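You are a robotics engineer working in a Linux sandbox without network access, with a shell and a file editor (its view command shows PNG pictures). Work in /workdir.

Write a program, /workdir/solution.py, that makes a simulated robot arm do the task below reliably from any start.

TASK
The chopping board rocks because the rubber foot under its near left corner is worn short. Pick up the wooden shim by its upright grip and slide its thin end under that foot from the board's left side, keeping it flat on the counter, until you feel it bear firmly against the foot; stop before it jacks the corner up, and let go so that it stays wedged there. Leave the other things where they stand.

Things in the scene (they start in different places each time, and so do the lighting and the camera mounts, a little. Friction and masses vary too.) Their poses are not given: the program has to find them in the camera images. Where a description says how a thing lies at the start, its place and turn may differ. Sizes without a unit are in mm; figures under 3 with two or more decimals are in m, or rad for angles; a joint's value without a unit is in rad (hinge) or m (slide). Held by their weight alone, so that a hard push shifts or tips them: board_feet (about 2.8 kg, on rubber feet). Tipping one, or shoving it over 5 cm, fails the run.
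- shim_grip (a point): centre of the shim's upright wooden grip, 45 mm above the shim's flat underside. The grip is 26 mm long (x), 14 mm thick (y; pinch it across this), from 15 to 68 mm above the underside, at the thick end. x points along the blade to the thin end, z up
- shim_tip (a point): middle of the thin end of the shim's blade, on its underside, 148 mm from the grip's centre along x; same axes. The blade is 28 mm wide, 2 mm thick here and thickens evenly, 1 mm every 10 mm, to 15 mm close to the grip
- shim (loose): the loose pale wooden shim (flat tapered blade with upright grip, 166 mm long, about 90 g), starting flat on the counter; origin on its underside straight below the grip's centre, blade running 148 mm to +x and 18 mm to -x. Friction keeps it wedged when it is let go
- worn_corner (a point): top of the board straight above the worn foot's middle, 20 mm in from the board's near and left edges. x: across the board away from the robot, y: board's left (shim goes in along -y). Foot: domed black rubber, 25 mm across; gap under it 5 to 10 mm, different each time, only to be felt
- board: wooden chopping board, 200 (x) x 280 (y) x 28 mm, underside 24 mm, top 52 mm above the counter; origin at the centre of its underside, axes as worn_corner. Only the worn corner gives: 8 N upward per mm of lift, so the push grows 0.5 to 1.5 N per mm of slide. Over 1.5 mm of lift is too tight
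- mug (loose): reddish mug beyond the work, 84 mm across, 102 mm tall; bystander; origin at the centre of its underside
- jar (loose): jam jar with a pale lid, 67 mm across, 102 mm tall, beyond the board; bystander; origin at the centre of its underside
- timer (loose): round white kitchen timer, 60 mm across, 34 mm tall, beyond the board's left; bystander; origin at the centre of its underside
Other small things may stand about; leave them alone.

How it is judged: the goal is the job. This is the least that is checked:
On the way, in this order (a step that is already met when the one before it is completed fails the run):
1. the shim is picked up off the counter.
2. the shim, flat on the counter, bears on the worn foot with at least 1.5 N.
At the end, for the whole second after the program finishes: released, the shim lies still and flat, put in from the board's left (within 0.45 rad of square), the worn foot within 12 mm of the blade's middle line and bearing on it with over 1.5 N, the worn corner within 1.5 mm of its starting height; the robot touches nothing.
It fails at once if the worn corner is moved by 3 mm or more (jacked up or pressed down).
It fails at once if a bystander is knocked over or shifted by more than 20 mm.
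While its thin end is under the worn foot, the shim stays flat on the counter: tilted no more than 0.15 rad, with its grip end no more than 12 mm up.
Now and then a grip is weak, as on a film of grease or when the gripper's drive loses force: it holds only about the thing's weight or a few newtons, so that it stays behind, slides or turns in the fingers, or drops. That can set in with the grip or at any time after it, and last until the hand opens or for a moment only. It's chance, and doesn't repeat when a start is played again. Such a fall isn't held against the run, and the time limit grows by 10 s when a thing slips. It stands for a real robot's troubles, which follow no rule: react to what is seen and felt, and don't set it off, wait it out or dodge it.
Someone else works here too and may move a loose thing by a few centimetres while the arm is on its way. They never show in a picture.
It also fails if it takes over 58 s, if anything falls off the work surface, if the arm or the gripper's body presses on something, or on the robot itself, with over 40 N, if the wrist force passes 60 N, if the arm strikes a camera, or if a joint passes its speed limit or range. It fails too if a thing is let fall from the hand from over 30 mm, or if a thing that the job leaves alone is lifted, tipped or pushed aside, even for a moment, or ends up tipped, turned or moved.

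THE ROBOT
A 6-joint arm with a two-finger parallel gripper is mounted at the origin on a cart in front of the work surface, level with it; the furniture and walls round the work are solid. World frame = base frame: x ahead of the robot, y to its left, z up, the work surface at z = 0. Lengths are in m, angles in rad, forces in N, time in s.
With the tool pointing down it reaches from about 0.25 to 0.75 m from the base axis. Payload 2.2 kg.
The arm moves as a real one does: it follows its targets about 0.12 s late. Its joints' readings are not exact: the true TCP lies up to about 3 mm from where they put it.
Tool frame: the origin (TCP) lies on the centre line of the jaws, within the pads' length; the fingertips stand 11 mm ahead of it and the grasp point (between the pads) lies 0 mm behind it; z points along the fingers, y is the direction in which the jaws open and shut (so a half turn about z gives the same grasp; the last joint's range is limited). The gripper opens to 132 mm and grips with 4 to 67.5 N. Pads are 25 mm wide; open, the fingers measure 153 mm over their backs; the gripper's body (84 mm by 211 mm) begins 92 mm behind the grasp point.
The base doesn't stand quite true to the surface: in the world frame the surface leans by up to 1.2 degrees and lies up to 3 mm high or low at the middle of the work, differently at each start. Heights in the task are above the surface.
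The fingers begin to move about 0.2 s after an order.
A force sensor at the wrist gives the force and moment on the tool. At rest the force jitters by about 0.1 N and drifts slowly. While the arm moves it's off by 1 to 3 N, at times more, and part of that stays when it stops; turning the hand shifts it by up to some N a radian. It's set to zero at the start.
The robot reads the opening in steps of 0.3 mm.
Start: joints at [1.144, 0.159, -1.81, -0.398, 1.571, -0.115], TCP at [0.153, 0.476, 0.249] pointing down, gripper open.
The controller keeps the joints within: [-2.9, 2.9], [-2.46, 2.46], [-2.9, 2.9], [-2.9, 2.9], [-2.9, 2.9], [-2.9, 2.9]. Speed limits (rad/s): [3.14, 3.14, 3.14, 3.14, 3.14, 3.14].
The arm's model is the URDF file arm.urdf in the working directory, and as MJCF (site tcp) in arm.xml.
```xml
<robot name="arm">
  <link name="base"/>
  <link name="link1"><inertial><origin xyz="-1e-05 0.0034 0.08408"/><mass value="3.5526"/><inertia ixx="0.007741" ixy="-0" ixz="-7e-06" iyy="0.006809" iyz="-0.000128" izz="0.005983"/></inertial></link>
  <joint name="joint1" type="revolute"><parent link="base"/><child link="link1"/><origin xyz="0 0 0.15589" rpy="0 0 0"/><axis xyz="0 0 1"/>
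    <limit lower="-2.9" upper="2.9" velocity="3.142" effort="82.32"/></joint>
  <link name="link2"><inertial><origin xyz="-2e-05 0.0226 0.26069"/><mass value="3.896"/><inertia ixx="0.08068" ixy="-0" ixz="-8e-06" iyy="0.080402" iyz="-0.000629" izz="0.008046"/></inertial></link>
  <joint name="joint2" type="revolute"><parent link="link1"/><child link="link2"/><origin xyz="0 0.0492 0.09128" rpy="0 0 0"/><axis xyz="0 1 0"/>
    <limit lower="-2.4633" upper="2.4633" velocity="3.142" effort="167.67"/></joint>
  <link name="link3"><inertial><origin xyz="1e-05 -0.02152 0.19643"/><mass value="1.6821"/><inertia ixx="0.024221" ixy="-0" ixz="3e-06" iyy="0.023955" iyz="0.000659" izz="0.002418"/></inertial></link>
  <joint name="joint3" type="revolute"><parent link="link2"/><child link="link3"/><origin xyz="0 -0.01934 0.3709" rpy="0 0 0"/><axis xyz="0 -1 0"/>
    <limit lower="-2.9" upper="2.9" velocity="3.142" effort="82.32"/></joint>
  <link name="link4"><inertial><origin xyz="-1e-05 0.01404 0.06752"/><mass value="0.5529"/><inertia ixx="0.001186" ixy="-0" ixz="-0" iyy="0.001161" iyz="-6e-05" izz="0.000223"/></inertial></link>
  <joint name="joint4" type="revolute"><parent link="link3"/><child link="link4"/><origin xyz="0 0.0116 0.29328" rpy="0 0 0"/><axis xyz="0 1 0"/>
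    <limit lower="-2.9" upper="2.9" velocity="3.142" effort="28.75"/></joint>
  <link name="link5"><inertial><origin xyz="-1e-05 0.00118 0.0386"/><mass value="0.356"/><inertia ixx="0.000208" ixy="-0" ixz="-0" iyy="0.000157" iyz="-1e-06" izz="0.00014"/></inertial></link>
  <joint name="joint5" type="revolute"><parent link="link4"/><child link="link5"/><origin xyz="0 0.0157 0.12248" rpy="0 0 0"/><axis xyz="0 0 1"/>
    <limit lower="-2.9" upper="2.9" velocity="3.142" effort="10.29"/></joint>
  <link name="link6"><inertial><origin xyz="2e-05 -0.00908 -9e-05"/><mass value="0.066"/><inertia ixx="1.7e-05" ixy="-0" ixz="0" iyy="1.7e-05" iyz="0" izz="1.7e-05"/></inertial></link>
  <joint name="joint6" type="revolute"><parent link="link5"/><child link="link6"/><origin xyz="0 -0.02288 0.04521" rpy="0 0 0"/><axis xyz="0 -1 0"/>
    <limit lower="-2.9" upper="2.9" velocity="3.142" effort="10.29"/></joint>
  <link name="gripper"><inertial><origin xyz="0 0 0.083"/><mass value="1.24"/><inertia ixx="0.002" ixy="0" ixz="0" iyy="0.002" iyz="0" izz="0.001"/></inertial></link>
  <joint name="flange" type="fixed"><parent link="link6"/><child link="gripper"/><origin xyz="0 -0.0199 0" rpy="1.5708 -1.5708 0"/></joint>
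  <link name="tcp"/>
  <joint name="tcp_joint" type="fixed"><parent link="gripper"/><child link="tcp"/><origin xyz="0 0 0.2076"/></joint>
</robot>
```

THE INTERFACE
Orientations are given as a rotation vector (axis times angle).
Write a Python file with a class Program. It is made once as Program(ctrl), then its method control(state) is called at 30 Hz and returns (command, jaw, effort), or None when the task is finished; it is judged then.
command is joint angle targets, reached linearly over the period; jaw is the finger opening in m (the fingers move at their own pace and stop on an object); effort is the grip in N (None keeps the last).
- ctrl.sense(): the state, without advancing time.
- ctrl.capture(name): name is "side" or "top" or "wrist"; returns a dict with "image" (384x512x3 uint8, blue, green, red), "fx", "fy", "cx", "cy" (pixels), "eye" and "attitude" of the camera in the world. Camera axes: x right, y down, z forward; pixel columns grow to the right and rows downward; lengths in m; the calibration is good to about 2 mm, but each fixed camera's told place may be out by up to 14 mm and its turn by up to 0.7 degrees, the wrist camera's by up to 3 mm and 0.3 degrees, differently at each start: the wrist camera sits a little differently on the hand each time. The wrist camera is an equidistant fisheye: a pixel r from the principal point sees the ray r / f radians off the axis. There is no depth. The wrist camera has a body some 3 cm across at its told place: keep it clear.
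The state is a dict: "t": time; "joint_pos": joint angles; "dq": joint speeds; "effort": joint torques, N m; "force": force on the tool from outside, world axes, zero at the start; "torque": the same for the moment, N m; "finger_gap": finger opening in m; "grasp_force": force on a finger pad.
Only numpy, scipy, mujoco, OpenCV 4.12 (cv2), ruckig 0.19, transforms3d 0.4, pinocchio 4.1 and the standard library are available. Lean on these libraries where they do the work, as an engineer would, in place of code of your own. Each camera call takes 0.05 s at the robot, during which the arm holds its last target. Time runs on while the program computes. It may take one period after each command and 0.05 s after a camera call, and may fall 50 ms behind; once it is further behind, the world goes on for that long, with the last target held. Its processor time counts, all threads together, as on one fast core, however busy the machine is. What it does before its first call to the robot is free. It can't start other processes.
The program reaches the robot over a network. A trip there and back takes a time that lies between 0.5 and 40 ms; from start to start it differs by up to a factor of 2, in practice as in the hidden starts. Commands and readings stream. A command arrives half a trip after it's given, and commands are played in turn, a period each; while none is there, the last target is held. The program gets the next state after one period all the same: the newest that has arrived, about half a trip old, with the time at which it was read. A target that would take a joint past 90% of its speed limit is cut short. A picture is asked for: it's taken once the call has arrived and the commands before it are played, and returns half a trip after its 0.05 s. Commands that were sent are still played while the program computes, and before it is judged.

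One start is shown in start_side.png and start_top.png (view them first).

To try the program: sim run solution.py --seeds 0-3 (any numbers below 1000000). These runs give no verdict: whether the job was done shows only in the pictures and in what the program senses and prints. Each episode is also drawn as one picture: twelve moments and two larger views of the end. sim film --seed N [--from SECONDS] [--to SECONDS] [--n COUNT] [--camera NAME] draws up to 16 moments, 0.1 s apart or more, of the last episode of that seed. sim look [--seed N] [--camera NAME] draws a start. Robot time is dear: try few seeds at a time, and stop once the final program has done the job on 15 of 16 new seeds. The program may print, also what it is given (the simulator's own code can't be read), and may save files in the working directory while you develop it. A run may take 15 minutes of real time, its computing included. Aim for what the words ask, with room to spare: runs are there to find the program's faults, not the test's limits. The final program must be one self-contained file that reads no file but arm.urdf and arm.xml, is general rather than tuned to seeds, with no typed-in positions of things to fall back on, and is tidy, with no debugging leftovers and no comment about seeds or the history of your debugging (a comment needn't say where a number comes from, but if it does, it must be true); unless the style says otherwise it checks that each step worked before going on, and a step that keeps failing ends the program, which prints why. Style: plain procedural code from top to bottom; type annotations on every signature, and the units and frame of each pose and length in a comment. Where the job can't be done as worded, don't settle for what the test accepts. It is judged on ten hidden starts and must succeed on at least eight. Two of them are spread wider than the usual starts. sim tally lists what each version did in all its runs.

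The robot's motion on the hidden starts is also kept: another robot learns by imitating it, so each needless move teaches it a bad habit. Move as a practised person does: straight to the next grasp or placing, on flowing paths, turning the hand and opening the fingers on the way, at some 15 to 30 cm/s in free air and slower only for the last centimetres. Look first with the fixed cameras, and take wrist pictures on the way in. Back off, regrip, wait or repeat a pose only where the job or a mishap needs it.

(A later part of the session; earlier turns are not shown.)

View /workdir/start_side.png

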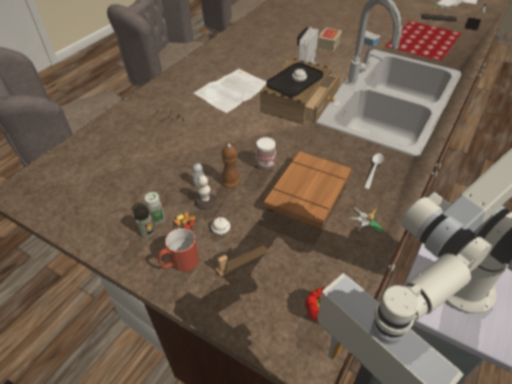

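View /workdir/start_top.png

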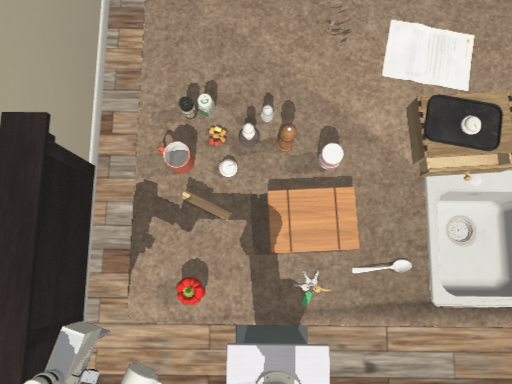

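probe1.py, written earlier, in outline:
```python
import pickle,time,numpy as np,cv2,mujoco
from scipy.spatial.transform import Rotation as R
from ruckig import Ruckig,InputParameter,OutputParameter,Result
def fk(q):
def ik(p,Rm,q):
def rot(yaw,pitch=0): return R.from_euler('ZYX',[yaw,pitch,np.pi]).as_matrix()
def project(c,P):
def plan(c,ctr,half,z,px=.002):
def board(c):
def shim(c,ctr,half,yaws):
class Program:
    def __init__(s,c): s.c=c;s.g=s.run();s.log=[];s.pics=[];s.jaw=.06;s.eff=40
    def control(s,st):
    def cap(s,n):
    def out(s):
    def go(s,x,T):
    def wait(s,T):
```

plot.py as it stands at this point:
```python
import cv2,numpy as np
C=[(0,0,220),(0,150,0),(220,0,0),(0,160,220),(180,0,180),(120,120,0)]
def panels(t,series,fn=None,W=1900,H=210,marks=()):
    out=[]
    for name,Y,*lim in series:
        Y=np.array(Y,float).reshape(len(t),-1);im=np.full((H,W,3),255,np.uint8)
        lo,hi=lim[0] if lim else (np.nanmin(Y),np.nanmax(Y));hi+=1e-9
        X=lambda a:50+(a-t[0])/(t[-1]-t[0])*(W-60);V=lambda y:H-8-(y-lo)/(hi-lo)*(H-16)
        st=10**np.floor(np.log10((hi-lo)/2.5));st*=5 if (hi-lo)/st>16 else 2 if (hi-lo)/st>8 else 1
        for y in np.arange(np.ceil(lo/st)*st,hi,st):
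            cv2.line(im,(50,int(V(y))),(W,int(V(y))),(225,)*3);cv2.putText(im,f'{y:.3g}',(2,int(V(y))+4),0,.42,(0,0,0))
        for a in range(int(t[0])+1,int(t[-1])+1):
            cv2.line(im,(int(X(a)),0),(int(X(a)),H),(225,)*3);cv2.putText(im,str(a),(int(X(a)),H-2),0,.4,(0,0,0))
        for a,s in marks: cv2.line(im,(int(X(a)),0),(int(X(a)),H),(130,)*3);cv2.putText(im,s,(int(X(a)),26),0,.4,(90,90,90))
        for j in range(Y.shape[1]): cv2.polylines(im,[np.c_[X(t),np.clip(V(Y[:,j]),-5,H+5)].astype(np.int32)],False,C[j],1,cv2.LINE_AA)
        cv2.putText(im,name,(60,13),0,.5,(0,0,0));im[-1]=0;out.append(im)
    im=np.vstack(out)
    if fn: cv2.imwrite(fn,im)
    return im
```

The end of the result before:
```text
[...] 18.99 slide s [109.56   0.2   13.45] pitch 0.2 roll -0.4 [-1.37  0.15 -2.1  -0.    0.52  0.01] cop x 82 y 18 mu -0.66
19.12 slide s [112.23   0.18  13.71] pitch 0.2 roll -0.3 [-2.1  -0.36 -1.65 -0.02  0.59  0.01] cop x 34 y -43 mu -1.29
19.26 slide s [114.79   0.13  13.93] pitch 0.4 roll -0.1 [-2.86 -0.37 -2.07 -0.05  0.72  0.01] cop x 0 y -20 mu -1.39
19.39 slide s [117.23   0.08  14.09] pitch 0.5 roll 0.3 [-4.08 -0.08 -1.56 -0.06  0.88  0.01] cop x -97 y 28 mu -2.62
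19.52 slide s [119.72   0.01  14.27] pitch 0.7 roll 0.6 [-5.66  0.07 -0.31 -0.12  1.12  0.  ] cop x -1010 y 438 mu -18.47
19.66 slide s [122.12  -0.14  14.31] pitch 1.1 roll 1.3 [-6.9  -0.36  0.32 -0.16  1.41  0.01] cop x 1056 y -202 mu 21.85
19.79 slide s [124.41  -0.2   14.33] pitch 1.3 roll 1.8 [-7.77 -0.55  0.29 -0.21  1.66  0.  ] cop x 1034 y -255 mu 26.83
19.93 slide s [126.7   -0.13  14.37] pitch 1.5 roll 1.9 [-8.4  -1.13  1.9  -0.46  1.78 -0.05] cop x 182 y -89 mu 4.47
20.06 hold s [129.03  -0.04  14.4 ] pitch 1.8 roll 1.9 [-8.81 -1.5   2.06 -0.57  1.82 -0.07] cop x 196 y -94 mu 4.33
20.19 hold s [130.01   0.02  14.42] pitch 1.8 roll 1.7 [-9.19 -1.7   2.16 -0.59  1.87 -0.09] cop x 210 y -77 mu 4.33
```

```bash
cd /workdir; cat > solution.py <<'E'
"""Wedge the wooden shim under the chopping board's worn foot.

The top camera finds the board and the shim; the wrist camera refines both on
the way in. The shim is lifted, set down in line with the foot, pressed lightly
flat on the counter and slid in until the push has grown by a few newtons.

Units are m, rad, N and s. The world frame is the robot's base frame, z up.
A *pose* is (x, y, z, yaw) of an upright frame, in the world unless stated:
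  shim   origin on the underside below the grip, x towards the thin end;
  foot   origin on the counter below the worn foot, x the way the shim goes in;
  hand   origin at the TCP, x along tool x (the camera's side). Its commanded
         pose has two more entries, pitch and roll about that frame's y and x.
"""

from dataclasses import dataclass, field
from typing import Any, Generator, Optional

import cv2
import mujoco
import numpy as np
from ruckig import (ControlInterface, InputParameter, OutputParameter, Ruckig,
                    Synchronization)
from scipy.optimize import least_squares
from scipy.spatial.transform import Rotation

Command = tuple[np.ndarray, float, float]  # joint targets (rad), jaw (m), grip (N)
Motion = Generator[Command, None, None]
Picture = dict[str, Any]

# The shim, m in the shim frame.
TIP_X, HEEL_X, BLADE_HALF_WIDTH = 0.148, -0.018, 0.014
GRIP_Z, GRIP_TOP_Z, GRIP_HALF_LENGTH, GRIP_THICKNESS = 0.045, 0.068, 0.013, 0.014

# The board, m; heights are above the counter.
BOARD_SIZE = (0.200, 0.280)
BOARD_UNDER_Z, BOARD_TOP_Z = 0.024, 0.052
FOOT_INSET = 0.020

# The robot.
PERIOD = 1 / 30                 # s
SENSOR_HEIGHT = 0.2076          # m from the TCP up to the wrist sensor
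LAST_JOINT_LIMIT = 2.85         # rad
JOINT_DEADBAND = np.array([3.2, 3.2, 3.2, 3.2, 1.5, 1.5]) * 1e-3  # rad lost to friction
JAW_OPEN, JAW_RELEASE = 0.060, 0.045                              # m
FIRM_GRIP, LOOSE_GRIP = 45.0, 5.0                                 # N

# Free motion: TCP heights above the counter and clearances, m.
LOOK_HIGH, LOOK_LOW = 0.145, 0.100
LIFT = 0.040
LANDING_DEPTH = -0.045          # x of the shim's tip in the foot frame as it comes down
MAX_LEAN = 0.021                # rad, of the counter

# Sliding. A depth is the x of the shim's tip in the foot frame, m.
FEEL_DEPTH = 0.022              # the smallest gap can't close before this
MAX_DEPTH = 0.100               # the largest gap has closed well before this
SLIDE_SPEED, FEEL_SPEED, LANDING_SPEED = 0.035, 0.015, 0.012      # m/s
PRESS = 7.0                     # N down on the counter, to keep the shim flat
PRESS_X = 0.050                 # m in the shim frame, where that force should act
BITE_PUSH = 1.5                 # N above the counter's drag: the foot is touched
FIRM_PUSH, FULL_PUSH = 3.3, 5.8  # N above the drag; much more would shove the board
WEDGE_TRAVEL = 0.005            # m past the bite: 0.6 to 0.8 mm of lift in all

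MAX_ATTEMPTS = 5


class Mishap(Exception):
    """A step didn't work; the job can be taken up again from a new grasp."""


# ---------------------------------------------------------------- geometry

def turn(yaw: float) -> np.ndarray:
    """Rotation matrix for `yaw` (rad) about z."""
    c, s = np.cos(yaw), np.sin(yaw)
    return np.array([[c, -s, 0.0], [s, c, 0.0], [0.0, 0.0, 1.0]])


def compose(frame: np.ndarray, local: Any) -> np.ndarray:
    """World pose of the pose `local` given in `frame` (m, rad)."""
    return np.append(frame[:3] + turn(frame[3]) @ local[:3], frame[3] + local[3])


def relative(frame: np.ndarray, pose: np.ndarray) -> np.ndarray:
    """The world `pose` expressed in `frame` (m, rad)."""
    yaw = (pose[3] - frame[3] + np.pi) % (2 * np.pi) - np.pi
    return np.append(turn(-frame[3]) @ (pose[:3] - frame[:3]), yaw)


def tip_at_foot(foot: np.ndarray, shim: np.ndarray) -> np.ndarray:
    """Pose of the shim's tip in the foot frame: depth, sideways, height (m), yaw."""
    return relative(foot, compose(shim, (TIP_X, 0, 0, 0)))


def miss_at_foot(foot: np.ndarray, shim: np.ndarray) -> float:
    """Distance (m) of the foot from the blade's middle line."""
    return abs(relative(shim, foot)[1])


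# ------------------------------------------------------------------ vision

def take_picture(ctrl: Any, name: str) -> Picture:
    """A picture with two log colour ratios added; shadows hardly change them."""
    picture = dict(ctrl.capture(name), fisheye=name == "wrist")
    blue, green, red = cv2.split(cv2.log(picture["image"].astype(np.float32) + 2))
    glare = 0.1 * np.maximum(green - np.log(200), 0)  # bright light bleaches the shim
    picture["yellow"] = (green - blue + 4 * glare).astype(np.float32)
    picture["red"] = red - green
    picture["axes"] = Rotation.from_rotvec(picture["attitude"]).as_matrix()
    return picture


def project(picture: Picture, points: np.ndarray) -> np.ndarray:
    """Pixels (column, row) of world points (m)."""
    rays = (points - picture["eye"]) @ picture["axes"]
    if picture["fisheye"]:
        radius = np.hypot(rays[..., 0], rays[..., 1]) + 1e-12
        scale = np.arctan2(radius, rays[..., 2]) / radius
    else:
        scale = 1 / rays[..., 2]
    return (rays[..., :2] * scale[..., None] * (picture["fx"], picture["fy"])
            + (picture["cx"], picture["cy"]))


def sample(picture: Picture, pixels: np.ndarray) -> tuple[np.ndarray, np.ndarray]:
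    """Yellowness and redness at a grid of pixels; NaN outside the picture."""
    yellow, red = (cv2.remap(picture[key], pixels.astype(np.float32), None,
                             cv2.INTER_LINEAR, borderValue=np.nan)
                   for key in ("yellow", "red"))
    return yellow, red


def plan_view(picture: Picture, centre: np.ndarray, half: float,
              cell: float) -> tuple[np.ndarray, np.ndarray]:
    """Yellowness and redness, less the counter's, on a level square of half
    side `half` (m) about the world point `centre` (m). Columns run along world
    x and rows along y, `cell` (m) apart."""
    steps = np.arange(-half, half, cell)
    x, y = np.meshgrid(steps, steps)
    yellow, red = sample(picture, project(picture, centre + np.dstack([x, y, 0 * x])))
    brown = red > 0.11
    yellow, red = yellow - np.median(yellow[brown]), red - np.median(red[brown])
    return np.nan_to_num(yellow, nan=-1.0), np.nan_to_num(red, nan=-1.0)


def search_board(picture: Picture) -> Optional[np.ndarray]:
    """World pose of the foot, from a board-sized orange patch within the arm's reach."""
    centre, half, cell = np.array([0.5, 0.0, BOARD_TOP_Z]), 0.45, 0.002  # m, world
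    yellow, red = plan_view(picture, centre, half, cell)
    orange = ((yellow + red > 0.22) & (yellow > 0.05)).astype(np.uint8)
    orange = cv2.morphologyEx(orange, cv2.MORPH_CLOSE, np.ones((3, 3)))
    orange = cv2.morphologyEx(orange, cv2.MORPH_OPEN, np.ones((41, 41)))
    for outline in cv2.findContours(orange, cv2.RETR_EXTERNAL, cv2.CHAIN_APPROX_NONE)[0]:
        middle, sides, degrees = cv2.minAreaRect(outline)
        if np.allclose(np.sort(sides) * cell, BOARD_SIZE, atol=0.025):
            long_axis = np.radians(degrees) + (sides[0] < sides[1]) * np.pi / 2
            board = np.array([*(centre[:2] - half + cell * np.array(middle)), 0.0,
                              long_axis % np.pi - np.pi])
            return compose(board, (FOOT_INSET - BOARD_SIZE[1] / 2,
                                   FOOT_INSET - BOARD_SIZE[0] / 2, 0, 0))
    return None


def search_shim(picture: Picture, guess: np.ndarray, reach: float,
                swing: float) -> np.ndarray:
    """World pose of the most shim-like yellow bar within about `reach` (m) and
    `swing` (rad) of the pose `guess`. Things that may hide it count neither way."""
    cell, middle_x = 0.002, (TIP_X + HEEL_X) / 2  # m; middle_x in the shim frame
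    half = reach + 0.095
    centre = compose(guess, (middle_x, 0, 0.008, 0))[:3]
    yellow, red = plan_view(picture, centre, half, cell)
    vote = np.clip((yellow - 0.06) / 0.03, -1, 1)
    vote[(yellow < -0.12) | (yellow > 0.45) | (red > 0.1)] = 0
    size = len(vote)
    bar = np.array([TIP_X - HEEL_X, 2 * BLADE_HALF_WIDTH]) / cell
    inner, outer = (tuple(int(side + rim) | 1 for side in bar) for rim in (-2, 10))
    best_score, best = -np.inf, guess
    for yaw in guess[3] + np.arange(-swing, swing + 1e-6, 0.05):
        warp = cv2.getRotationMatrix2D((size / 2, size / 2), np.degrees(yaw), 1)
        level = cv2.warpAffine(vote, warp, (size, size))
        _, score, _, peak = cv2.minMaxLoc(1.5 * cv2.blur(level, inner) - cv2.blur(level, outer))
        if score > best_score:
            middle = centre[:2] - half + cell * cv2.invertAffineTransform(warp) @ (*peak, 1)
            best_score = score
            best = compose(np.array([*middle, guess[2], yaw]), (-middle_x, 0, 0, 0))
    return best


def edge(start: Any, end: Any, outward: Any, count: int) -> np.ndarray:
    """`count` rows of (point, outward direction) along a straight edge (m, own frame)."""
    return np.hstack([np.linspace(start, end, count), np.tile(outward, (count, 1))])


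def shim_outline(eye: np.ndarray) -> np.ndarray:
    """The shim's silhouette from the point `eye`, both in the shim frame (m)."""
    edges = [edge((TIP_X, -0.010, 0.001), (TIP_X, 0.010, 0.001), (1, 0, 0), 8)]
    for side in (-1, 1):
        y = side * BLADE_HALF_WIDTH
        top = side * eye[1] < BLADE_HALF_WIDTH
        edges.append(edge((0.022, y, 0.0146 * top), (0.142, y, 0.0026 * top), (0, side, 0), 20))
    back = (-GRIP_HALF_LENGTH + 0.0005, 0, GRIP_TOP_Z - 0.001)  # the edge is rounded
    edges.append(edge(np.add(back, (0, -0.003, 0)), np.add(back, (0, 0.003, 0)), (-1, 0, 0), 6))
    return np.vstack(edges)


def corner_outline(eye: np.ndarray) -> np.ndarray:
    """The board's silhouette round the worn corner from `eye`, in the foot frame (m)."""
    out = -FOOT_INSET
    left_z, near_z = (BOARD_UNDER_Z + 0.001 if along < out else BOARD_TOP_Z - 0.001
                      for along in eye[:2])
    return np.vstack([edge((out, -0.012, left_z), (out, 0.080, left_z), (-1, 0, 0), 20),
                      edge((-0.015, out, near_z), (0.045, out, near_z), (0, -1, 0), 30)])


def fit_outline(picture: Picture, outline: np.ndarray, guess: np.ndarray, orange: bool,
                span: float, slack: Any) -> tuple[np.ndarray, np.ndarray]:
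    """Fit an outline to colour edges up to `span` (m) from the world pose `guess`.

    `orange` picks the board's edges, otherwise the shim's; `slack` is how far
    each entry of the guess is trusted (m, rad). Returns the world pose and the
    outward directions of the outline points that lie on an edge.
    """
    def pixels(pose: np.ndarray, points: np.ndarray) -> np.ndarray:
        return project(picture, pose[:3] + points @ turn(pose[3]).T)

    points, outward = outline[:, :3], outline[:, 3:]
    pose, rows = guess, np.arange(len(outline))
    for reach in (span, 0.004):
        start = pixels(pose, points)
        normal = pixels(pose, points + reach * outward) - start
        length = np.linalg.norm(normal, axis=1, keepdims=True)
        normal /= length
        offsets = np.arange(-np.median(length) - 3, np.median(length) + 3.5, 0.5)
        yellow, red = (cv2.blur(band, (5, 1)) for band in sample(
            picture, start[:, None] + offsets[:, None] * normal[:, None]))
        yellow, red = yellow[:, :-6] - yellow[:, 6:], red[:, :-6] - red[:, 6:]
        step = np.nan_to_num(yellow + red if orange else yellow)
        peak = step.argmax(axis=1)
        height, red = step[rows, peak], red[rows, peak]
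        seen = (height > 0.2) & (red > 0.06) if orange else (height > 0.06) & (red < 0.12)
        near_peak = np.abs(np.arange(step.shape[1]) - peak[:, None]) <= 5
        weight = np.maximum(step - height[:, None] / 2, 0) * near_peak + 1e-9
        found = start + normal * (weight @ offsets[3:-3] / weight.sum(axis=1))[:, None]

        def misfit(trial: np.ndarray) -> np.ndarray:
            across = ((pixels(trial, points) - found) * normal).sum(axis=1)  # pixels
            return np.append(across * seen, (trial - guess) / slack)

        pose = least_squares(misfit, pose, loss="soft_l1", f_scale=0.5, x_scale=slack,
                             max_nfev=12).x
    return pose, outward[seen & (np.abs(misfit(pose)[:len(outline)]) < 1.2)]


def fit_shim(picture: Picture, guess: np.ndarray, z_slack: float) -> Optional[np.ndarray]:
    """World pose of the shim near `guess`, whose height is good to `z_slack` (m)."""
    eye = relative(guess, np.append(picture["eye"], 0))
    pose, edges = fit_outline(picture, shim_outline(eye), guess, False, 0.014,
                              (0.03, 0.03, z_slack, 0.3))
    sides = min(np.sum(edges[:, 1] > 0), np.sum(edges[:, 1] < 0))
    return pose if sides >= 3 and np.sum(edges[:, 0] != 0) >= 4 else None


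def fit_foot(picture: Picture, guess: np.ndarray) -> Optional[np.ndarray]:
    """World pose of the foot near `guess`, from the board's corner above it."""
    eye = relative(guess, np.append(picture["eye"], 0))
    pose, edges = fit_outline(picture, corner_outline(eye), guess, True, 0.025,
                              (0.03, 0.03, 0.0002, 0.003))
    return pose if np.all(np.sum(edges[:, :2] < 0, axis=0) >= 3) else None


def find_shim(picture: Picture, guess: np.ndarray, reach: float, swing: float,
              z_slack: float) -> Optional[np.ndarray]:
    """World pose of the shim within `reach` (m) and `swing` (rad) of `guess`, if seen."""
    return fit_shim(picture, search_shim(picture, guess, reach, swing), z_slack)


# ------------------------------------------------------------------ the arm

@dataclass
class Arm:
    """The robot's readings and the motion being commanded."""
    ctrl: Any
    model: mujoco.MjModel
    data: mujoco.MjData
    state: dict[str, Any] = field(default_factory=dict)
    ruckig: Ruckig = field(default_factory=lambda: Ruckig(6, PERIOD))
    plan: InputParameter = field(default_factory=lambda: InputParameter(6))
    output: OutputParameter = field(default_factory=lambda: OutputParameter(6))
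    joints: np.ndarray = field(default_factory=lambda: np.zeros(6))    # rad, planned
    heading: np.ndarray = field(default_factory=lambda: np.zeros(6))   # -1..1, each joint's way
    absorbed: np.ndarray = field(default_factory=lambda: np.zeros(6))  # heading the servo knows
    pressing: bool = False
    holding: bool = False
    jaw: float = JAW_OPEN      # m
    effort: float = FIRM_GRIP  # N


def forward(arm: Arm, joints: np.ndarray) -> tuple[np.ndarray, np.ndarray]:
    """The TCP's position (m) and rotation matrix in the world."""
    arm.data.qpos[:] = joints
    mujoco.mj_kinematics(arm.model, arm.data)
    return arm.data.site_xpos[0].copy(), arm.data.site_xmat[0].reshape(3, 3).copy()


def inverse(arm: Arm, hand: np.ndarray) -> np.ndarray:
    """Joint angles for a commanded hand pose (world; m, rad) near the planned ones."""
    wanted = Rotation.from_euler("ZYX", hand[3:] + (0, 0, np.pi)).as_matrix()
    joints, jacobian = arm.joints.copy(), np.zeros((6, 6))
    for _ in range(3):
        position, axes = forward(arm, joints)
        mujoco.mj_comPos(arm.model, arm.data)
        mujoco.mj_jacSite(arm.model, arm.data, jacobian[:3], jacobian[3:], 0)
        twist = Rotation.from_matrix(wanted @ axes.T).as_rotvec()
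        joints += np.linalg.solve(jacobian, np.append(hand[:3] - position, twist))
    return joints


def hand_pose(arm: Arm) -> np.ndarray:
    """The hand's measured pose in the world (m, rad)."""
    position, axes = forward(arm, arm.state["joint_pos"])
    return np.append(position, np.arctan2(axes[1, 0], axes[0, 0]))


def planned_pose(arm: Arm) -> np.ndarray:
    """The hand's last commanded pose in the world (m, rad)."""
    return np.array(arm.plan.current_position[:4])


def start_motion(arm: Arm) -> None:
    """Start planning from where the arm stands."""
    arm.joints = np.array(arm.state["joint_pos"])
    arm.plan.current_position = [*hand_pose(arm), 0.0, 0.0]
    arm.plan.max_velocity = [0.27, 0.27, 0.2, 2.0, 0.2, 0.2]     # m/s, rad/s
    arm.plan.max_acceleration = [0.8, 0.8, 0.8, 6.0, 1.0, 1.0]
    arm.plan.max_jerk = [5.0, 5.0, 5.0, 40.0, 10.0, 10.0]


def step(arm: Arm) -> Motion:
    """Command one period of the current plan."""
    arm.ruckig.update(arm.plan, arm.output)
    arm.output.pass_to_input(arm.plan)
    joints = inverse(arm, np.array(arm.plan.current_position))
    # A joint that reverses sticks for a few mrad. In free air the servo soon
    # makes that up, but not in contact, so the target leads by the deadband.
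    arm.heading = np.clip(arm.heading + (joints - arm.joints) / 0.001, -1, 1)
    if not arm.pressing:
        arm.absorbed += 0.15 * (arm.heading - arm.absorbed)
    arm.joints = joints
    yield joints + JOINT_DEADBAND * (arm.heading - arm.absorbed), arm.jaw, arm.effort
    if arm.holding and arm.state["finger_gap"] < GRIP_THICKNESS - 0.004:
        raise Mishap("the shim came out of the fingers")


def drive(arm: Arm, velocity: Any) -> Motion:
    """One period at a hand velocity: world x, y, z (m/s), yaw, pitch, roll (rad/s)."""
    arm.plan.control_interface = ControlInterface.Velocity
    arm.plan.synchronization = Synchronization.No
    arm.plan.target_velocity = list(velocity)
    yield from step(arm)


def hold(arm: Arm, seconds: float) -> Motion:
    """Come to rest and stay there."""
    for _ in range(round(seconds / PERIOD)):
        yield from drive(arm, np.zeros(6))


def move(arm: Arm, hand: np.ndarray, early: float = 0.0, pitch: float = 0.0) -> Motion:
    """Head for a hand pose (world; m, rad). Return `early` (s) before arriving,
    so that the next move blends in. The yaw is kept within the last joint's range."""
    shoulder_offset = 0.057  # m, of the TCP from the first joint's plane
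    base_angle = np.arctan2(hand[1], hand[0]) - np.arcsin(shoulder_offset / np.hypot(*hand[:2]))
    yaw = np.clip(hand[3], base_angle - LAST_JOINT_LIMIT, base_angle + LAST_JOINT_LIMIT)
    arm.plan.control_interface = ControlInterface.Position
    arm.plan.synchronization = Synchronization.Phase
    arm.plan.target_position = [*hand[:3], yaw, pitch, 0.0]
    arm.plan.target_velocity = [0.0] * 6
    yield from step(arm)
    while arm.output.trajectory.duration - arm.output.time > early:
        yield from step(arm)


# ------------------------------------------------------------------ the job

@dataclass
class Scene:
    """What is known of the shim and the foot."""
    shim: np.ndarray                         # world pose, when last not held
    foot: np.ndarray                         # world pose
    shim_from_top: np.ndarray                # world pose as the top camera first saw it
    foot_placed: bool = False                # corrected for the top camera's error
    foot_seen: bool = False                  # refined with the wrist camera
    in_hand: Optional[np.ndarray] = None     # the shim's pose in the hand frame
    grasp_view: Optional[Picture] = None     # wrist picture of the fresh grasp
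    lifted: bool = False
    friction: Optional[float] = None         # of the shim on the counter
    bite: Optional[float] = None             # depth (m) at which the foot was felt
    push: float = 0.0                        # N above the counter's drag, at the end


def held_shim(scene: Scene, hand: np.ndarray) -> np.ndarray:
    """World pose of the held shim for a hand pose (world; m, rad)."""
    return compose(hand, scene.in_hand)


def hand_for(scene: Scene, shim: np.ndarray) -> np.ndarray:
    """World pose of the hand that puts the held shim at a pose (world; m, rad)."""
    return compose(shim, relative(scene.in_hand, np.zeros(4)))


def survey(arm: Arm) -> Optional[Scene]:
    """Find the board, and the shim to its left, with the top camera."""
    picture = take_picture(arm.ctrl, "top")
    foot = search_board(picture)
    if foot is None:
        return None
    beside = compose(foot, (-0.27, 0.03, 0, 0))  # m: middle of the area searched
    shim = search_shim(picture, beside, 0.2, 1.3)
    return Scene(shim, foot, shim)


def look_for_shim(arm: Arm, scene: Scene) -> bool:
    """Update the shim's pose from a wrist picture; it may have been moved."""
    shim = find_shim(take_picture(arm.ctrl, "wrist"), scene.shim, 0.06, 0.5, 0.003)
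    if shim is not None:
        scene.shim = shim
    return shim is not None


def between_fingers(arm: Arm, scene: Scene) -> bool:
    """Whether the open hand can go straight to the grasp."""
    offset = relative(planned_pose(arm), scene.shim)
    return bool(np.all(np.abs(offset[[0, 1, 3]]) < (0.04, 0.012, 0.3)))


def reach_shim(arm: Arm, scene: Scene) -> Motion:
    """Come down over the shim, taking wrist pictures on the way."""
    if planned_pose(arm)[2] < LOOK_HIGH:
        if look_for_shim(arm, scene) and between_fingers(arm, scene):
            return
        rise = planned_pose(arm)
        rise[2] = scene.shim[2] + LOOK_HIGH
        yield from move(arm, rise, early=0.25)
    yield from move(arm, compose(scene.shim, (0, 0, LOOK_HIGH, 0)), early=0.25)
    if not look_for_shim(arm, scene):
        yield from move(arm, compose(scene.shim, (0, 0, LOOK_HIGH + 0.08, 0)))
        scene.shim = search_shim(take_picture(arm.ctrl, "wrist"), scene.shim, 0.15, 1.2)
        raise Mishap("the shim isn't where it was expected")
    for _ in range(3):
        expected = scene.shim
        yield from move(arm, compose(expected, (0, 0, LOOK_LOW, 0)), early=0.15)
        if not look_for_shim(arm, scene):
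            raise Mishap("lost sight of the shim")
        if np.hypot(*(scene.shim - expected)[:2]) < 0.010:
            return
    raise Mishap("the shim keeps moving")


def grasp(arm: Arm, scene: Scene) -> Motion:
    """Pinch the grip and see how the shim sits in the hand."""
    arm.effort = FIRM_GRIP
    yield from move(arm, compose(scene.shim, (0, 0, GRIP_Z, 0)), early=0.1)
    arm.jaw = 0.0
    yield from move(arm, compose(scene.shim, (0, 0, GRIP_Z, 0)))
    for _ in range(round(1.0 / PERIOD)):
        yield from hold(arm, PERIOD)
        if arm.state["finger_gap"] < GRIP_THICKNESS + 0.001:
            break
    yield from hold(arm, 2 * PERIOD)
    if abs(arm.state["finger_gap"] - GRIP_THICKNESS) > 0.002:
        raise Mishap("the fingers didn't close on the grip")
    hand = hand_pose(arm)
    scene.grasp_view = take_picture(arm.ctrl, "wrist")
    shim = fit_shim(scene.grasp_view, np.array([*hand[:2], scene.shim[2], hand[3]]), 0.003)
    if shim is None:
        raise Mishap("the shim isn't seen in the hand")
    scene.shim, scene.in_hand, arm.holding = shim, relative(hand, shim), True


def place_foot(arm: Arm, scene: Scene) -> None:
    """Take the top camera's error out of the foot's pose, by the shim in the hand."""
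    seen = find_shim(take_picture(arm.ctrl, "top"), scene.shim, 0.04, 0.0, 0.0002)
    error = (scene.shim_from_top if seen is None else seen) - scene.shim
    scene.foot[:2] -= np.clip(error[:2], -0.03, 0.03)
    scene.foot_placed = True


def check_grasp(arm: Arm, scene: Scene) -> None:
    """The shim must look as it did when the fingers closed."""
    picture = take_picture(arm.ctrl, "wrist")
    picture.update(eye=scene.grasp_view["eye"], axes=scene.grasp_view["axes"])
    shim = fit_shim(picture, scene.shim, 0.01)
    if shim is None or np.linalg.norm((shim - scene.shim)[:3]) > 0.003:
        raise Mishap("the shim slipped in the fingers")


def lined_up(scene: Scene) -> bool:
    """Whether the shim already lies on its way under the foot."""
    depth, _, _, yaw = tip_at_foot(scene.foot, scene.shim)
    return (depth > LANDING_DEPTH - 0.015 and abs(yaw) < 0.1
            and miss_at_foot(scene.foot, scene.shim) < 0.007)


def carry(arm: Arm, scene: Scene) -> Motion:
    """Lift the shim and bring it just above the counter, in line with the foot."""
    start = planned_pose(arm)
    overlap = tip_at_foot(scene.foot, scene.shim)[0] + FOOT_INSET + 0.010
    if overlap > 0:  # draw the tip clear of the board before lifting it
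        start[:3] -= turn(start[3]) @ (overlap + 0.005, 0, 0)
        yield from move(arm, start)
    scene.foot[2], scene.bite = scene.shim[2], None
    landing = hand_for(scene, compose(scene.foot, (LANDING_DEPTH - TIP_X, 0, 0, 0)))
    distance = np.hypot(*(landing - start)[:2])
    yield from move(arm, start + (0, 0, LIFT, 0), early=0.2)
    yield from move(arm, (start + landing) / 2 + (0, 0, LIFT, 0), early=0.3)
    check_grasp(arm, scene)
    scene.lifted = True
    landing[2] += MAX_LEAN * distance + 0.004
    yield from move(arm, landing, pitch=0.006)
    check_grasp(arm, scene)


def wrench(arm: Arm, scene: Scene) -> np.ndarray:
    """Force (N) and moment about the sensor (N m) on the tool, in the foot's axes."""
    axes = turn(scene.foot[3])
    return np.append(arm.state["force"] @ axes, arm.state["torque"] @ axes)


def glide(arm: Arm, scene: Scene, speed: float, climb: float, pitch: float = 0.0,
          roll: float = 0.0) -> Motion:
    """One period along the line to the foot at `speed`, rising at `climb` (m/s)
    and tilting (rad/s) about the point of the underside that is pressed."""
    sideways = tip_at_foot(scene.foot, held_shim(scene, planned_pose(arm)))[1]
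    velocity = np.array([speed, np.clip(-4 * sideways, -speed / 2, speed / 2), climb])
    velocity += np.cross((roll, pitch, 0), (-PRESS_X, 0, GRIP_Z))
    yield from drive(arm, [*(turn(scene.foot[3]) @ velocity), 0.0, pitch, roll])


def touch_down(arm: Arm, scene: Scene, airborne: bool) -> Generator[Command, None, np.ndarray]:
    """Lower the shim until the counter is felt. Returns the wrench read in the air."""
    readings = []
    while len(readings) < 5 or wrench(arm, scene)[2] < np.median(readings, axis=0)[2] + 2:
        readings.append(wrench(arm, scene))
        shim = held_shim(scene, hand_pose(arm))
        if shim[2] < scene.shim[2] - 0.009:
            raise Mishap("the counter isn't felt through the grip")
        clear = tip_at_foot(scene.foot, shim)[0] < -FOOT_INSET
        yield from glide(arm, scene, 0.02 * clear, -LANDING_SPEED)
    return np.median(readings[-12:-1], axis=0)


def look_at_corner(arm: Arm, scene: Scene) -> None:
    """Refine the foot's pose once the board's corner has come into the wrist's view."""
    foot = fit_foot(take_picture(arm.ctrl, "wrist"), scene.foot)
    if foot is not None:
        scene.foot[:2], scene.foot_seen = foot[:2], True


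def slide(arm: Arm, scene: Scene, tare: np.ndarray) -> Motion:
    """Slide the shim in, flat on the counter, until it bears firmly on the foot."""
    arm.pressing = True
    first = held_shim(scene, hand_pose(arm))
    scene.foot[2] = first[2]
    next_look = -0.008  # depth, m
    track = []          # rows of depth (m), drag (N), press (N)
    while True:
        felt = wrench(arm, scene) - tare
        shim = held_shim(scene, hand_pose(arm))
        depth = tip_at_foot(scene.foot, shim)[0]
        track.append((depth, -felt[0], felt[2]))
        rows = np.array(track)
        travel = depth - rows[0, 0]

        # A weak grip can't press, or sinks down the shim's grip.
        if len(rows) > 20 and rows[-20:, 2].max() < PRESS / 2:
            raise Mishap("the grip is too weak to press the shim down")
        if first[2] - shim[2] > 0.005 + MAX_LEAN * travel:
            raise Mishap("the fingers slide down the grip")

        # The foot's share of the push is what the counter's friction doesn't explain.
        behind = (rows[:, 0] > max(depth - 0.035, rows[0, 0] + 0.003)) & (rows[:, 0] < depth - 0.008)
        if scene.bite is None and behind.sum() >= 10:
            scene.friction = rows[behind, 1].sum() / rows[behind, 2].sum()
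        _, drag, press = rows[-3:].mean(axis=0)
        push = 0.0 if scene.friction is None else drag - scene.friction * press
        if scene.bite is None and push > BITE_PUSH and depth > FEEL_DEPTH:
            scene.bite = depth
        elif scene.bite is not None and push < BITE_PUSH / 2 and travel > 0.003:
            scene.bite = None
        past = 0.0 if scene.bite is None else depth - scene.bite

        if scene.bite is not None and (push > FULL_PUSH or (past > WEDGE_TRAVEL and push > FIRM_PUSH)):
            scene.push = push
            return
        if past > 2 * WEDGE_TRAVEL or depth > MAX_DEPTH:
            raise Mishap("the push doesn't grow")
        if drag > 20 or (depth <= FEEL_DEPTH and push > FULL_PUSH):
            raise Mishap("the shim is caught on something")

        if not scene.foot_seen and depth > next_look:
            if depth > FEEL_DEPTH:
                raise Mishap("the board's corner isn't seen")
            look_at_corner(arm, scene)
            next_look = depth + 0.008

        # Yield to the counter in height, pitch and roll, so that the shim lies flat.
        climb = np.clip(0.0005 * (felt[2] - PRESS), -0.006, 0.006)
        pitch = roll = 0.0
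        if scene.bite is None:
            speed = np.interp(depth, (FEEL_DEPTH - 0.012, FEEL_DEPTH), (SLIDE_SPEED, FEEL_SPEED))
            if travel > 0.002:  # once it slides, friction has no sideways part
                pitch = 0.02 * (felt[4] + (SENSOR_HEIGHT + GRIP_Z) * felt[0] + PRESS_X * felt[2])
                roll = np.clip(0.08 * felt[3], -0.01, 0.01)
        else:
            left = min(1 - push / FULL_PUSH, 1 - past / WEDGE_TRAVEL)
            speed = FEEL_SPEED * np.clip(0.7 * left, 0.15, 1)
        yield from glide(arm, scene, speed, climb, pitch, roll)


def let_go(arm: Arm, scene: Scene) -> Motion:
    """Open the fingers; a shim that may be in the air is first put back down."""
    if arm.holding:
        arm.holding = False
        hand = planned_pose(arm)
        hand[2] = hand_for(scene, scene.shim)[2]
        pinched = arm.state["finger_gap"] > GRIP_THICKNESS - 0.004
        if pinched and not arm.pressing and planned_pose(arm)[2] > hand[2] + 0.002:
            arm.effort = LOOSE_GRIP  # lets a slipped shim settle in the fingers
            yield from move(arm, hand)
        shim = held_shim(scene, hand_pose(arm))
        scene.shim = shim if arm.pressing else np.array([*shim[:2], scene.shim[2], shim[3]])
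    arm.jaw, arm.effort = JAW_RELEASE, FIRM_GRIP
    for _ in range(round(1.0 / PERIOD)):
        if arm.state["finger_gap"] > JAW_RELEASE - 0.015:
            break
        yield from hold(arm, PERIOD)
    arm.pressing = False


def check_wedge(arm: Arm, scene: Scene) -> None:
    """The released shim must lie under the foot, as far in as the hand took it."""
    picture = take_picture(arm.ctrl, "wrist")
    shim, foot = fit_shim(picture, scene.shim, 0.0002), fit_foot(picture, scene.foot)
    if shim is None or foot is None:
        raise Mishap("the wedged shim isn't seen")
    short = -relative(scene.shim, shim)[0]
    scene.shim, scene.foot[:2] = shim, foot[:2]
    if miss_at_foot(scene.foot, shim) > 0.009:
        raise Mishap("the shim lies beside the foot")
    if short > 0.003 and scene.push < FULL_PUSH:
        raise Mishap("the shim stayed behind the fingers")


def wedge_shim(arm: Arm) -> Motion:
    """The whole job, taken up again from a new grasp after a mishap."""
    start_motion(arm)
    scene = survey(arm)
    if scene is None:
        print("Stopped: the board isn't seen from above.")
        return
    for _ in range(MAX_ATTEMPTS):
        try:
            yield from reach_shim(arm, scene)
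            tare = wrench(arm, scene)
            yield from grasp(arm, scene)
            if not scene.foot_placed:
                place_foot(arm, scene)
            if not (scene.lifted and lined_up(scene)):
                yield from carry(arm, scene)
                tare = yield from touch_down(arm, scene, True)
            yield from slide(arm, scene, tare)
            yield from let_go(arm, scene)
            yield from move(arm, planned_pose(arm) + (0, 0, 0.065, 0))
            check_wedge(arm, scene)
            print(f"Done: the shim is wedged, with {scene.push:.1f} N of push at the foot.")
            return
        except Mishap as mishap:
            print(f"At {arm.state['t']:.1f} s: {mishap}.")
            yield from let_go(arm, scene)
    yield from move(arm, planned_pose(arm) + (0, 0, 0.065, 0))
    print(f"Stopped: the shim isn't wedged after {MAX_ATTEMPTS} attempts.")


class Program:
    """Hands the job's commands to the robot, one each period."""

    def __init__(self, ctrl: Any) -> None:
        cv2.setNumThreads(1)
        model = mujoco.MjModel.from_xml_path("arm.xml")
        self.arm = Arm(ctrl, model, mujoco.MjData(model))
        self.job = wedge_shim(self.arm)

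    def control(self, state: dict[str, Any]) -> Optional[Command]:
        self.arm.state = state
        return next(self.job, None)
E
cat > off.py <<'E'
import pickle,glob,time,cv2,numpy as np,solution as S,mujoco
np.set_printoptions(precision=4,suppress=True,linewidth=200)
class C:
    def __init__(s,p): s.p=p
    def capture(s,n): return s.p
P=lambda p:S.take_picture(C(p),p['n'])
if __name__=='__main__':
  for f in sorted(glob.glob('data/p1*')):
    log,pics=pickle.load(open(f,'rb'))
    t0=time.time();top=P(pics[0]);foot=S.search_board(top);print('foot',foot)
    if foot is None: continue
    sh=S.search_shim(top,S.compose(foot,(-.27,.03,0,0)),.2,1.3);print(sh,time.time()-t0, S.fit_shim(top,sh,.0002))
    w=[p for p in pics if p['n']=='wrist']
    for i,p in enumerate(w):
        t0=time.time();p=P(p)
        if i>=5:
            l=min(log,key=lambda l:abs(l['t']-p['t']));sh=np.r_[l['cmd'][:2],l['cmd'][2]-.045+z0 if i<8 else z0,l['cmd'][3]]
        r=S.find_shim(p,sh,.06,.5,.003);t1=time.time()-t0
        if i==4: z0=r[2]
        print(i,r,round(t1,3),S.search_shim(p,sh,.06,.5),S.fit_foot(p,foot) if i>5 else '')
        if r is not None: sh=r
E
python3 off.py; python3 -c "
from probe1 import *
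for q in ([0,.5,-1.6,-.5,1.5708,0],): 
    q=np.array(q);q=ik(np.array([.5,0,.1]),rot(0),q);q=ik(np.array([.5,0,.1]),rot(0),q);print(q,np.sin(q[0])*.5)"
```

```text
foot [ 0.4215 -0.003   0.     -1.3961]
[ 0.5529  0.3495  0.     -1.5461] 0.09348320960998535 [ 0.5536  0.352  -0.     -1.5566]
0 [ 0.564   0.334   0.0013 -1.5485] 0.014 [ 0.5643  0.3348  0.     -1.5461] 
1 [ 0.5642  0.3339  0.0014 -1.5502] 0.013 [ 0.565   0.335   0.0013 -1.5485] 
2 [ 0.564   0.3338  0.0009 -1.5485] 0.014 [ 0.5653  0.333   0.0014 -1.5502] 
3 [ 0.5642  0.3338  0.0005 -1.5488] 0.013 [ 0.565   0.3348  0.0009 -1.5485] 
4 [ 0.5682  0.3338  0.0006 -1.5715] 0.013 [ 0.5704  0.3347  0.0005 -1.5988] 
5 [ 0.5677  0.3335  0.0404 -1.5721] 0.014 [ 0.569   0.334   0.0406 -1.5708] 
6 [ 0.4014  0.1667  0.0124 -1.3917] 0.013 [ 0.4021  0.1668  0.0124 -1.3909] None
7 [ 0.4024  0.1669  0.0033 -1.3919] 0.014 [ 0.4021  0.1668  0.0026 -1.3909] None
8 None 0.017 [ 0.4231  0.0682  0.0006 -1.4909] [ 0.4256  0.0086 -0.     -1.3961]
9 None 0.015 [ 0.4178  0.0694  0.0006 -1.3909] None
10 [ 0.4201  0.0536  0.0047 -1.3818] 0.016 [ 0.4218  0.06    0.0006 -1.4909] None
foot [ 0.5546  0.009   0.     -1.7712]
[ 0.5658  0.2819  0.     -1.5712] 0.0777885913848877 [ 0.5657  0.2819  0.     -1.5673]
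0 [ 0.5541  0.2797  0.0033 -1.5512] 0.015 [ 0.5548  0.2789  0.     -1.5712] 
1 [ 0.5541  0.2795  0.0035 -1.5512] 0.014 [ 0.553   0.2847  0.0033 -1.5512] 
2 [ 0.5541  0.2799  0.0034 -1.5526] 0.012 [ 0.5531  0.2805  0.0035 -1.5512] 
3 [ 0.554   0.2798  0.0037 -1.5525] 0.016 [ 0.5531  0.2809  0.0034 -1.5526] 
4 [ 0.5544  0.2799  0.0037 -1.5517] 0.016 [ 0.555   0.2808  0.0037 -1.5525] 
5 [ 0.554   0.2797  0.0437 -1.5521] 0.014 [ 0.5538  0.2797  0.0437 -1.5508] 
6 [ 0.5812  0.1921  0.0157 -1.7766] 0.015 [ 0.5805  0.1923  0.0156 -1.7743] None
7 [ 0.5821  0.1922  0.0028 -1.7757] 0.015 [ 0.5825  0.1919  0.0014 -1.7743] None
8 [ 0.5645  0.0989  0.0048 -1.826 ] 0.016 [ 0.5632  0.0857  0.0037 -1.8743] [ 0.5461  0.0058  0.     -1.7524]
9 [ 0.5625  0.1004  0.0072 -1.7837] 0.015 [ 0.5595  0.0885  0.0037 -1.8243] [ 0.5461  0.0058  0.     -1.7528]
10 None 0.014 [ 0.5589  0.0784  0.0037 -1.8243] [ 0.5463  0.0059  0.     -1.7561]
[-0.11457017  0.42542075 -2.07270467 -0.92732952  1.57079268 -0.11457384] -0.0571598438904914
```

```bash
cd /workdir; python3 - <<'E'
s=open('solution.py').read()
s=s.replace("""    brown = red > 0.11
    yellow, red = yellow - np.median(yellow[brown]), red - np.median(red[brown])
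""","""    counter = red > 0.11                                      # not grey or white
    counter &= red < np.percentile(red[counter], 15) + 0.07   # nor orange
    yellow, red = yellow - np.median(yellow[counter]), red - np.median(red[counter])
""")
s=s.replace("""        edges.append(edge((0.022, y, 0.0146 * top), (0.142, y, 0.0026 * top), (0, side, 0), 20))
""","""        edges.append(edge((0.018, y, 0.015 * top), (0.143, y, 0.0025 * top), (0, side, 0), 26))
        edges.append(edge((-0.014, y, 0.015 * top), (0.013, y, 0.015 * top), (0, side, 0), 7))
""")
s=s.replace("""        seen = (height > 0.2) & (red > 0.06) if orange else (height > 0.06) & (red < 0.12)
""","""        if orange:
            seen = (height > 0.2) & (red > 0.06)
        else:  # the board and the finger pads make larger steps than the shim
            seen = (height > 0.06) & (height < 0.5) & (red < 0.12)
""")
open('solution.py','w').write(s)
s=open('off.py').read()
s=s.replace("        if i==4:","        if i==1: foot[:2]+=r[:2]-sh0[:2]\n        if i==4:").replace("    w=[p","    sh0=sh;w=[p")
s=s.replace("S.fit_foot(p,foot) if","(S.fit_shim(p,sh,.0002),S.fit_foot(p,foot)) if")
open('off.py','w').write(s)
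E
python3 off.py
cat > harness.py <<'E'

# ---- debug harness
import pickle,time,sys
LOG=[];PICS=[];EXTRA={}
np.set_printoptions(precision=4,suppress=True,linewidth=200)
_tp=take_picture
def take_picture(ctrl,name):
    p=_tp(ctrl,name);PICS.append({k:p[k] for k in('image','fx','fy','cx','cy','eye','attitude')}|dict(n=name,t=LOG[-1]['t'] if LOG else 0,by=sys._getframe(1).f_code.co_name));return p
def _wrap(n):
    f=globals()[n]
    def g(*a):
        r=f(*a);EXTRA.setdefault('calls',[]).append((n,len(PICS)-1,a[1:],r));return r
    globals()[n]=g
for n in('fit_shim','fit_foot'):_wrap(n)
_P=Program
class Program(_P):
    def control(s,st):
        r=super().control(st)
        g=s.job;names=[];loc={}
        while g is not None and getattr(g,'gi_frame',None):
            names.append(g.gi_code.co_name)
            if names[-1]=='wedge_shim': s.sc=g.gi_frame.f_locals.get('scene')
            if names[-1]=='slide': loc={k:np.copy(v) for k,v in g.gi_frame.f_locals.items() if k in('felt','depth','push','past')};loc['mu']=s.sc.friction;loc['bite']=s.sc.bite
            g=g.gi_yieldfrom
        LOG.append(dict(st,cmd=np.array(s.arm.plan.current_position),q=None if r is None else r[0],ph=names[1] if len(names)>1 else 'end',**loc))
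        if r is None:
            sc=s.sc;sl=[l for l in LOG if 'depth' in l]
            name=f'data/r_{time.time_ns()}.pkl'
            if sl: print(name,'mu %.2f bite %s end %.1f miss %.1f yaw %.3f'%(sc.friction or 0,sc.bite and round(sc.bite*1e3,1),sl[-1]['depth']*1e3,miss_at_foot(sc.foot,sc.shim)*1e3,tip_at_foot(sc.foot,sc.shim)[3]),'seen depth %.1f'%(tip_at_foot(sc.foot,sc.shim)[0]*1e3),'foot',sc.foot,'start',sc.shim_from_top,'inhand',sc.in_hand)
            pickle.dump((LOG,PICS,EXTRA),open(name,'wb'))
        return r
E
cat > pr.py <<'E'
import pickle,glob,sys,cv2,numpy as np
from probe1 import fk
from plot import panels
fs=sorted(glob.glob('data/r_*'))[-int(sys.argv[1]):];ims=[]
for k,f in enumerate(fs):
    log,pics,ex=pickle.load(open(f,'rb'));log=log[:-1]
    mk=[(b['t'],b['ph']) for a,b in zip(log,log[1:]) if a['ph']!=b['ph']]
    t=np.array([l['t'] for l in log]);P=np.array([fk(l['joint_pos'])[0] for l in log])
    sp=np.linalg.norm(np.gradient(P,t,axis=0),axis=1)
    a=panels(t,[('speed,z '+f,np.c_[sp,P[:,2]])],W=900,H=150,marks=mk)
    i0=min(i for i,l in enumerate(log) if l['ph']=='touch_down');L=log[i0:-20];t=t[i0:-20];P=P[i0:-20]
    G=lambda k,d=np.nan:np.nan_to_num(np.array([l.get(k,d) if l.get(k) is not None else d for l in L],float))
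    felt=G('felt',np.zeros(6));C=np.array([l['cmd'] for l in L]);Rs=np.array([fk(l['joint_pos'])[1] for l in L])
    b=panels(t,[('drag,fy,press,push',np.c_[-felt[:,0],felt[:,1],felt[:,2],G('push')]),('Tx, My',np.c_[felt[:,3],felt[:,4]+.2526*felt[:,0]+.05*felt[:,2]],(-.6,.6)),('pitch roll cmd / meas',np.c_[C[:,4:],-Rs[:,2,0],-Rs[:,2,1]]*1e3),('z meas cmd',np.c_[P[:,2],C[:,2]]*1e3,(P[:,2].min()*1e3-4,P[:,2].min()*1e3+6))],W=900,H=180,marks=mk)
    ims.append(np.vstack([a,b]))
    im=[p['image'] for p in pics];im+=[im[0]*0]*(-len(im)%4)
    cv2.imwrite(f'w{k}.png',np.vstack([np.hstack(im[i:i+4]) for i in range(0,len(im),4)]))
    for c in ex['calls']:
        if len(sys.argv)>2: print(c[0],pics[c[1]]['by'],round(pics[c[1]]['t'],2),np.round(c[2][0],4),None if c[3] is None else np.round((c[3]-c[2][0])*1e3,1))
ims+=[ims[0]*0]*(len(ims)%2)
cv2.imwrite('g.png',np.vstack([np.hstack(ims[i:i+2]) for i in range(0,len(ims),2)]))
E
cat solution.py harness.py > dbg.py
```

```text
foot [ 0.4215 -0.003   0.     -1.3961]
[ 0.5529  0.3495  0.     -1.5461] 0.08753681182861328 [ 0.5531  0.352  -0.     -1.5522]
0 [ 0.5642  0.334   0.0015 -1.5506] 0.017 [ 0.5643  0.3348  0.     -1.5461] 
1 [ 0.564   0.3339  0.0018 -1.5479] 0.017 [ 0.5652  0.335   0.0015 -1.5506] 
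2 [ 0.564   0.3338  0.0012 -1.5479] 0.018 [ 0.565   0.335   0.0018 -1.5479] 
3 [ 0.5641  0.3338  0.0006 -1.5483] 0.017 [ 0.565   0.3348  0.0012 -1.5479] 
4 [ 0.5683  0.3337  0.0007 -1.5718] 0.016 [ 0.5704  0.3347  0.0006 -1.5983] 
5 [ 0.5678  0.3335  0.0405 -1.5723] 0.016 [ 0.569   0.334   0.0407 -1.5708] 
6 [ 0.4014  0.1667  0.0126 -1.3917] 0.016 [ 0.4021  0.1668  0.0125 -1.3909] (array([ 0.4014,  0.1667,  0.0125, -1.3916]), None)
7 [ 0.4024  0.1669  0.0034 -1.3921] 0.015 [ 0.4021  0.1668  0.0027 -1.3909] (array([ 0.4024,  0.167 ,  0.0029, -1.3921]), None)
8 None 0.017 [ 0.4231  0.0682  0.0007 -1.4909] (array([ 0.4225,  0.0453, -0.0005, -1.3936]), array([ 0.4345, -0.04  ,  0.    , -1.3561]))
9 None 0.016 [ 0.4178  0.0694  0.0007 -1.3909] (array([ 0.4224,  0.0444,  0.0006, -1.3924]), array([ 0.4344, -0.0401,  0.    , -1.354 ]))
10 [ 0.4203  0.0547  0.0092 -1.3899] 0.018 [ 0.4218  0.06    0.0007 -1.4909] (array([ 0.4204,  0.0532,  0.0007, -1.3882]), array([ 0.4344, -0.0398,  0.    , -1.36  ]))
foot [ 0.5546  0.009   0.     -1.7718]
[ 0.566   0.282   0.     -1.5718] 0.08315682411193848 [ 0.5656  0.2819  0.     -1.5656]
0 [ 0.554   0.2797  0.0036 -1.5504] 0.017 [ 0.555   0.279   0.     -1.5718] 
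1 [ 0.554   0.2795  0.0036 -1.5498] 0.016 [ 0.5529  0.2847  0.0036 -1.5504] 
2 [ 0.554   0.2799  0.0037 -1.5515] 0.016 [ 0.553   0.2804  0.0036 -1.5498] 
3 [ 0.5539  0.2798  0.0038 -1.5514] 0.018 [ 0.5529  0.2809  0.0037 -1.5515] 
4 [ 0.5543  0.2799  0.0039 -1.5514] 0.018 [ 0.5548  0.2808  0.0038 -1.5514] 
5 [ 0.5539  0.2797  0.0437 -1.5515] 0.018 [ 0.5538  0.2797  0.0439 -1.5508] 
6 [ 0.5811  0.1921  0.0157 -1.7755] 0.018 [ 0.5805  0.1923  0.0157 -1.7743] (array([ 0.5812,  0.1921,  0.0157, -1.7757]), None)
7 [ 0.5822  0.1922  0.003  -1.7767] 0.016 [ 0.5825  0.1919  0.0015 -1.7743] (array([ 0.5821,  0.1923,  0.0023, -1.7758]), None)
8 [ 0.5614  0.0996  0.0065 -1.7641] 0.018 [ 0.5632  0.0857  0.0039 -1.8743] (None, array([ 0.5461,  0.0058,  0.    , -1.7528]))
9 [ 0.5603  0.1     0.005  -1.7448] 0.018 [ 0.5595  0.0885  0.0039 -1.8243] (None, array([ 0.5461,  0.0058,  0.    , -1.7531]))
10 [ 0.5543  0.0632  0.0063 -1.7631] 0.017 [ 0.5589  0.0784  0.0039 -1.8243] (array([ 0.5547,  0.0639,  0.0039, -1.7935]), array([ 0.5462,  0.0059, -0.    , -1.7549]))
```

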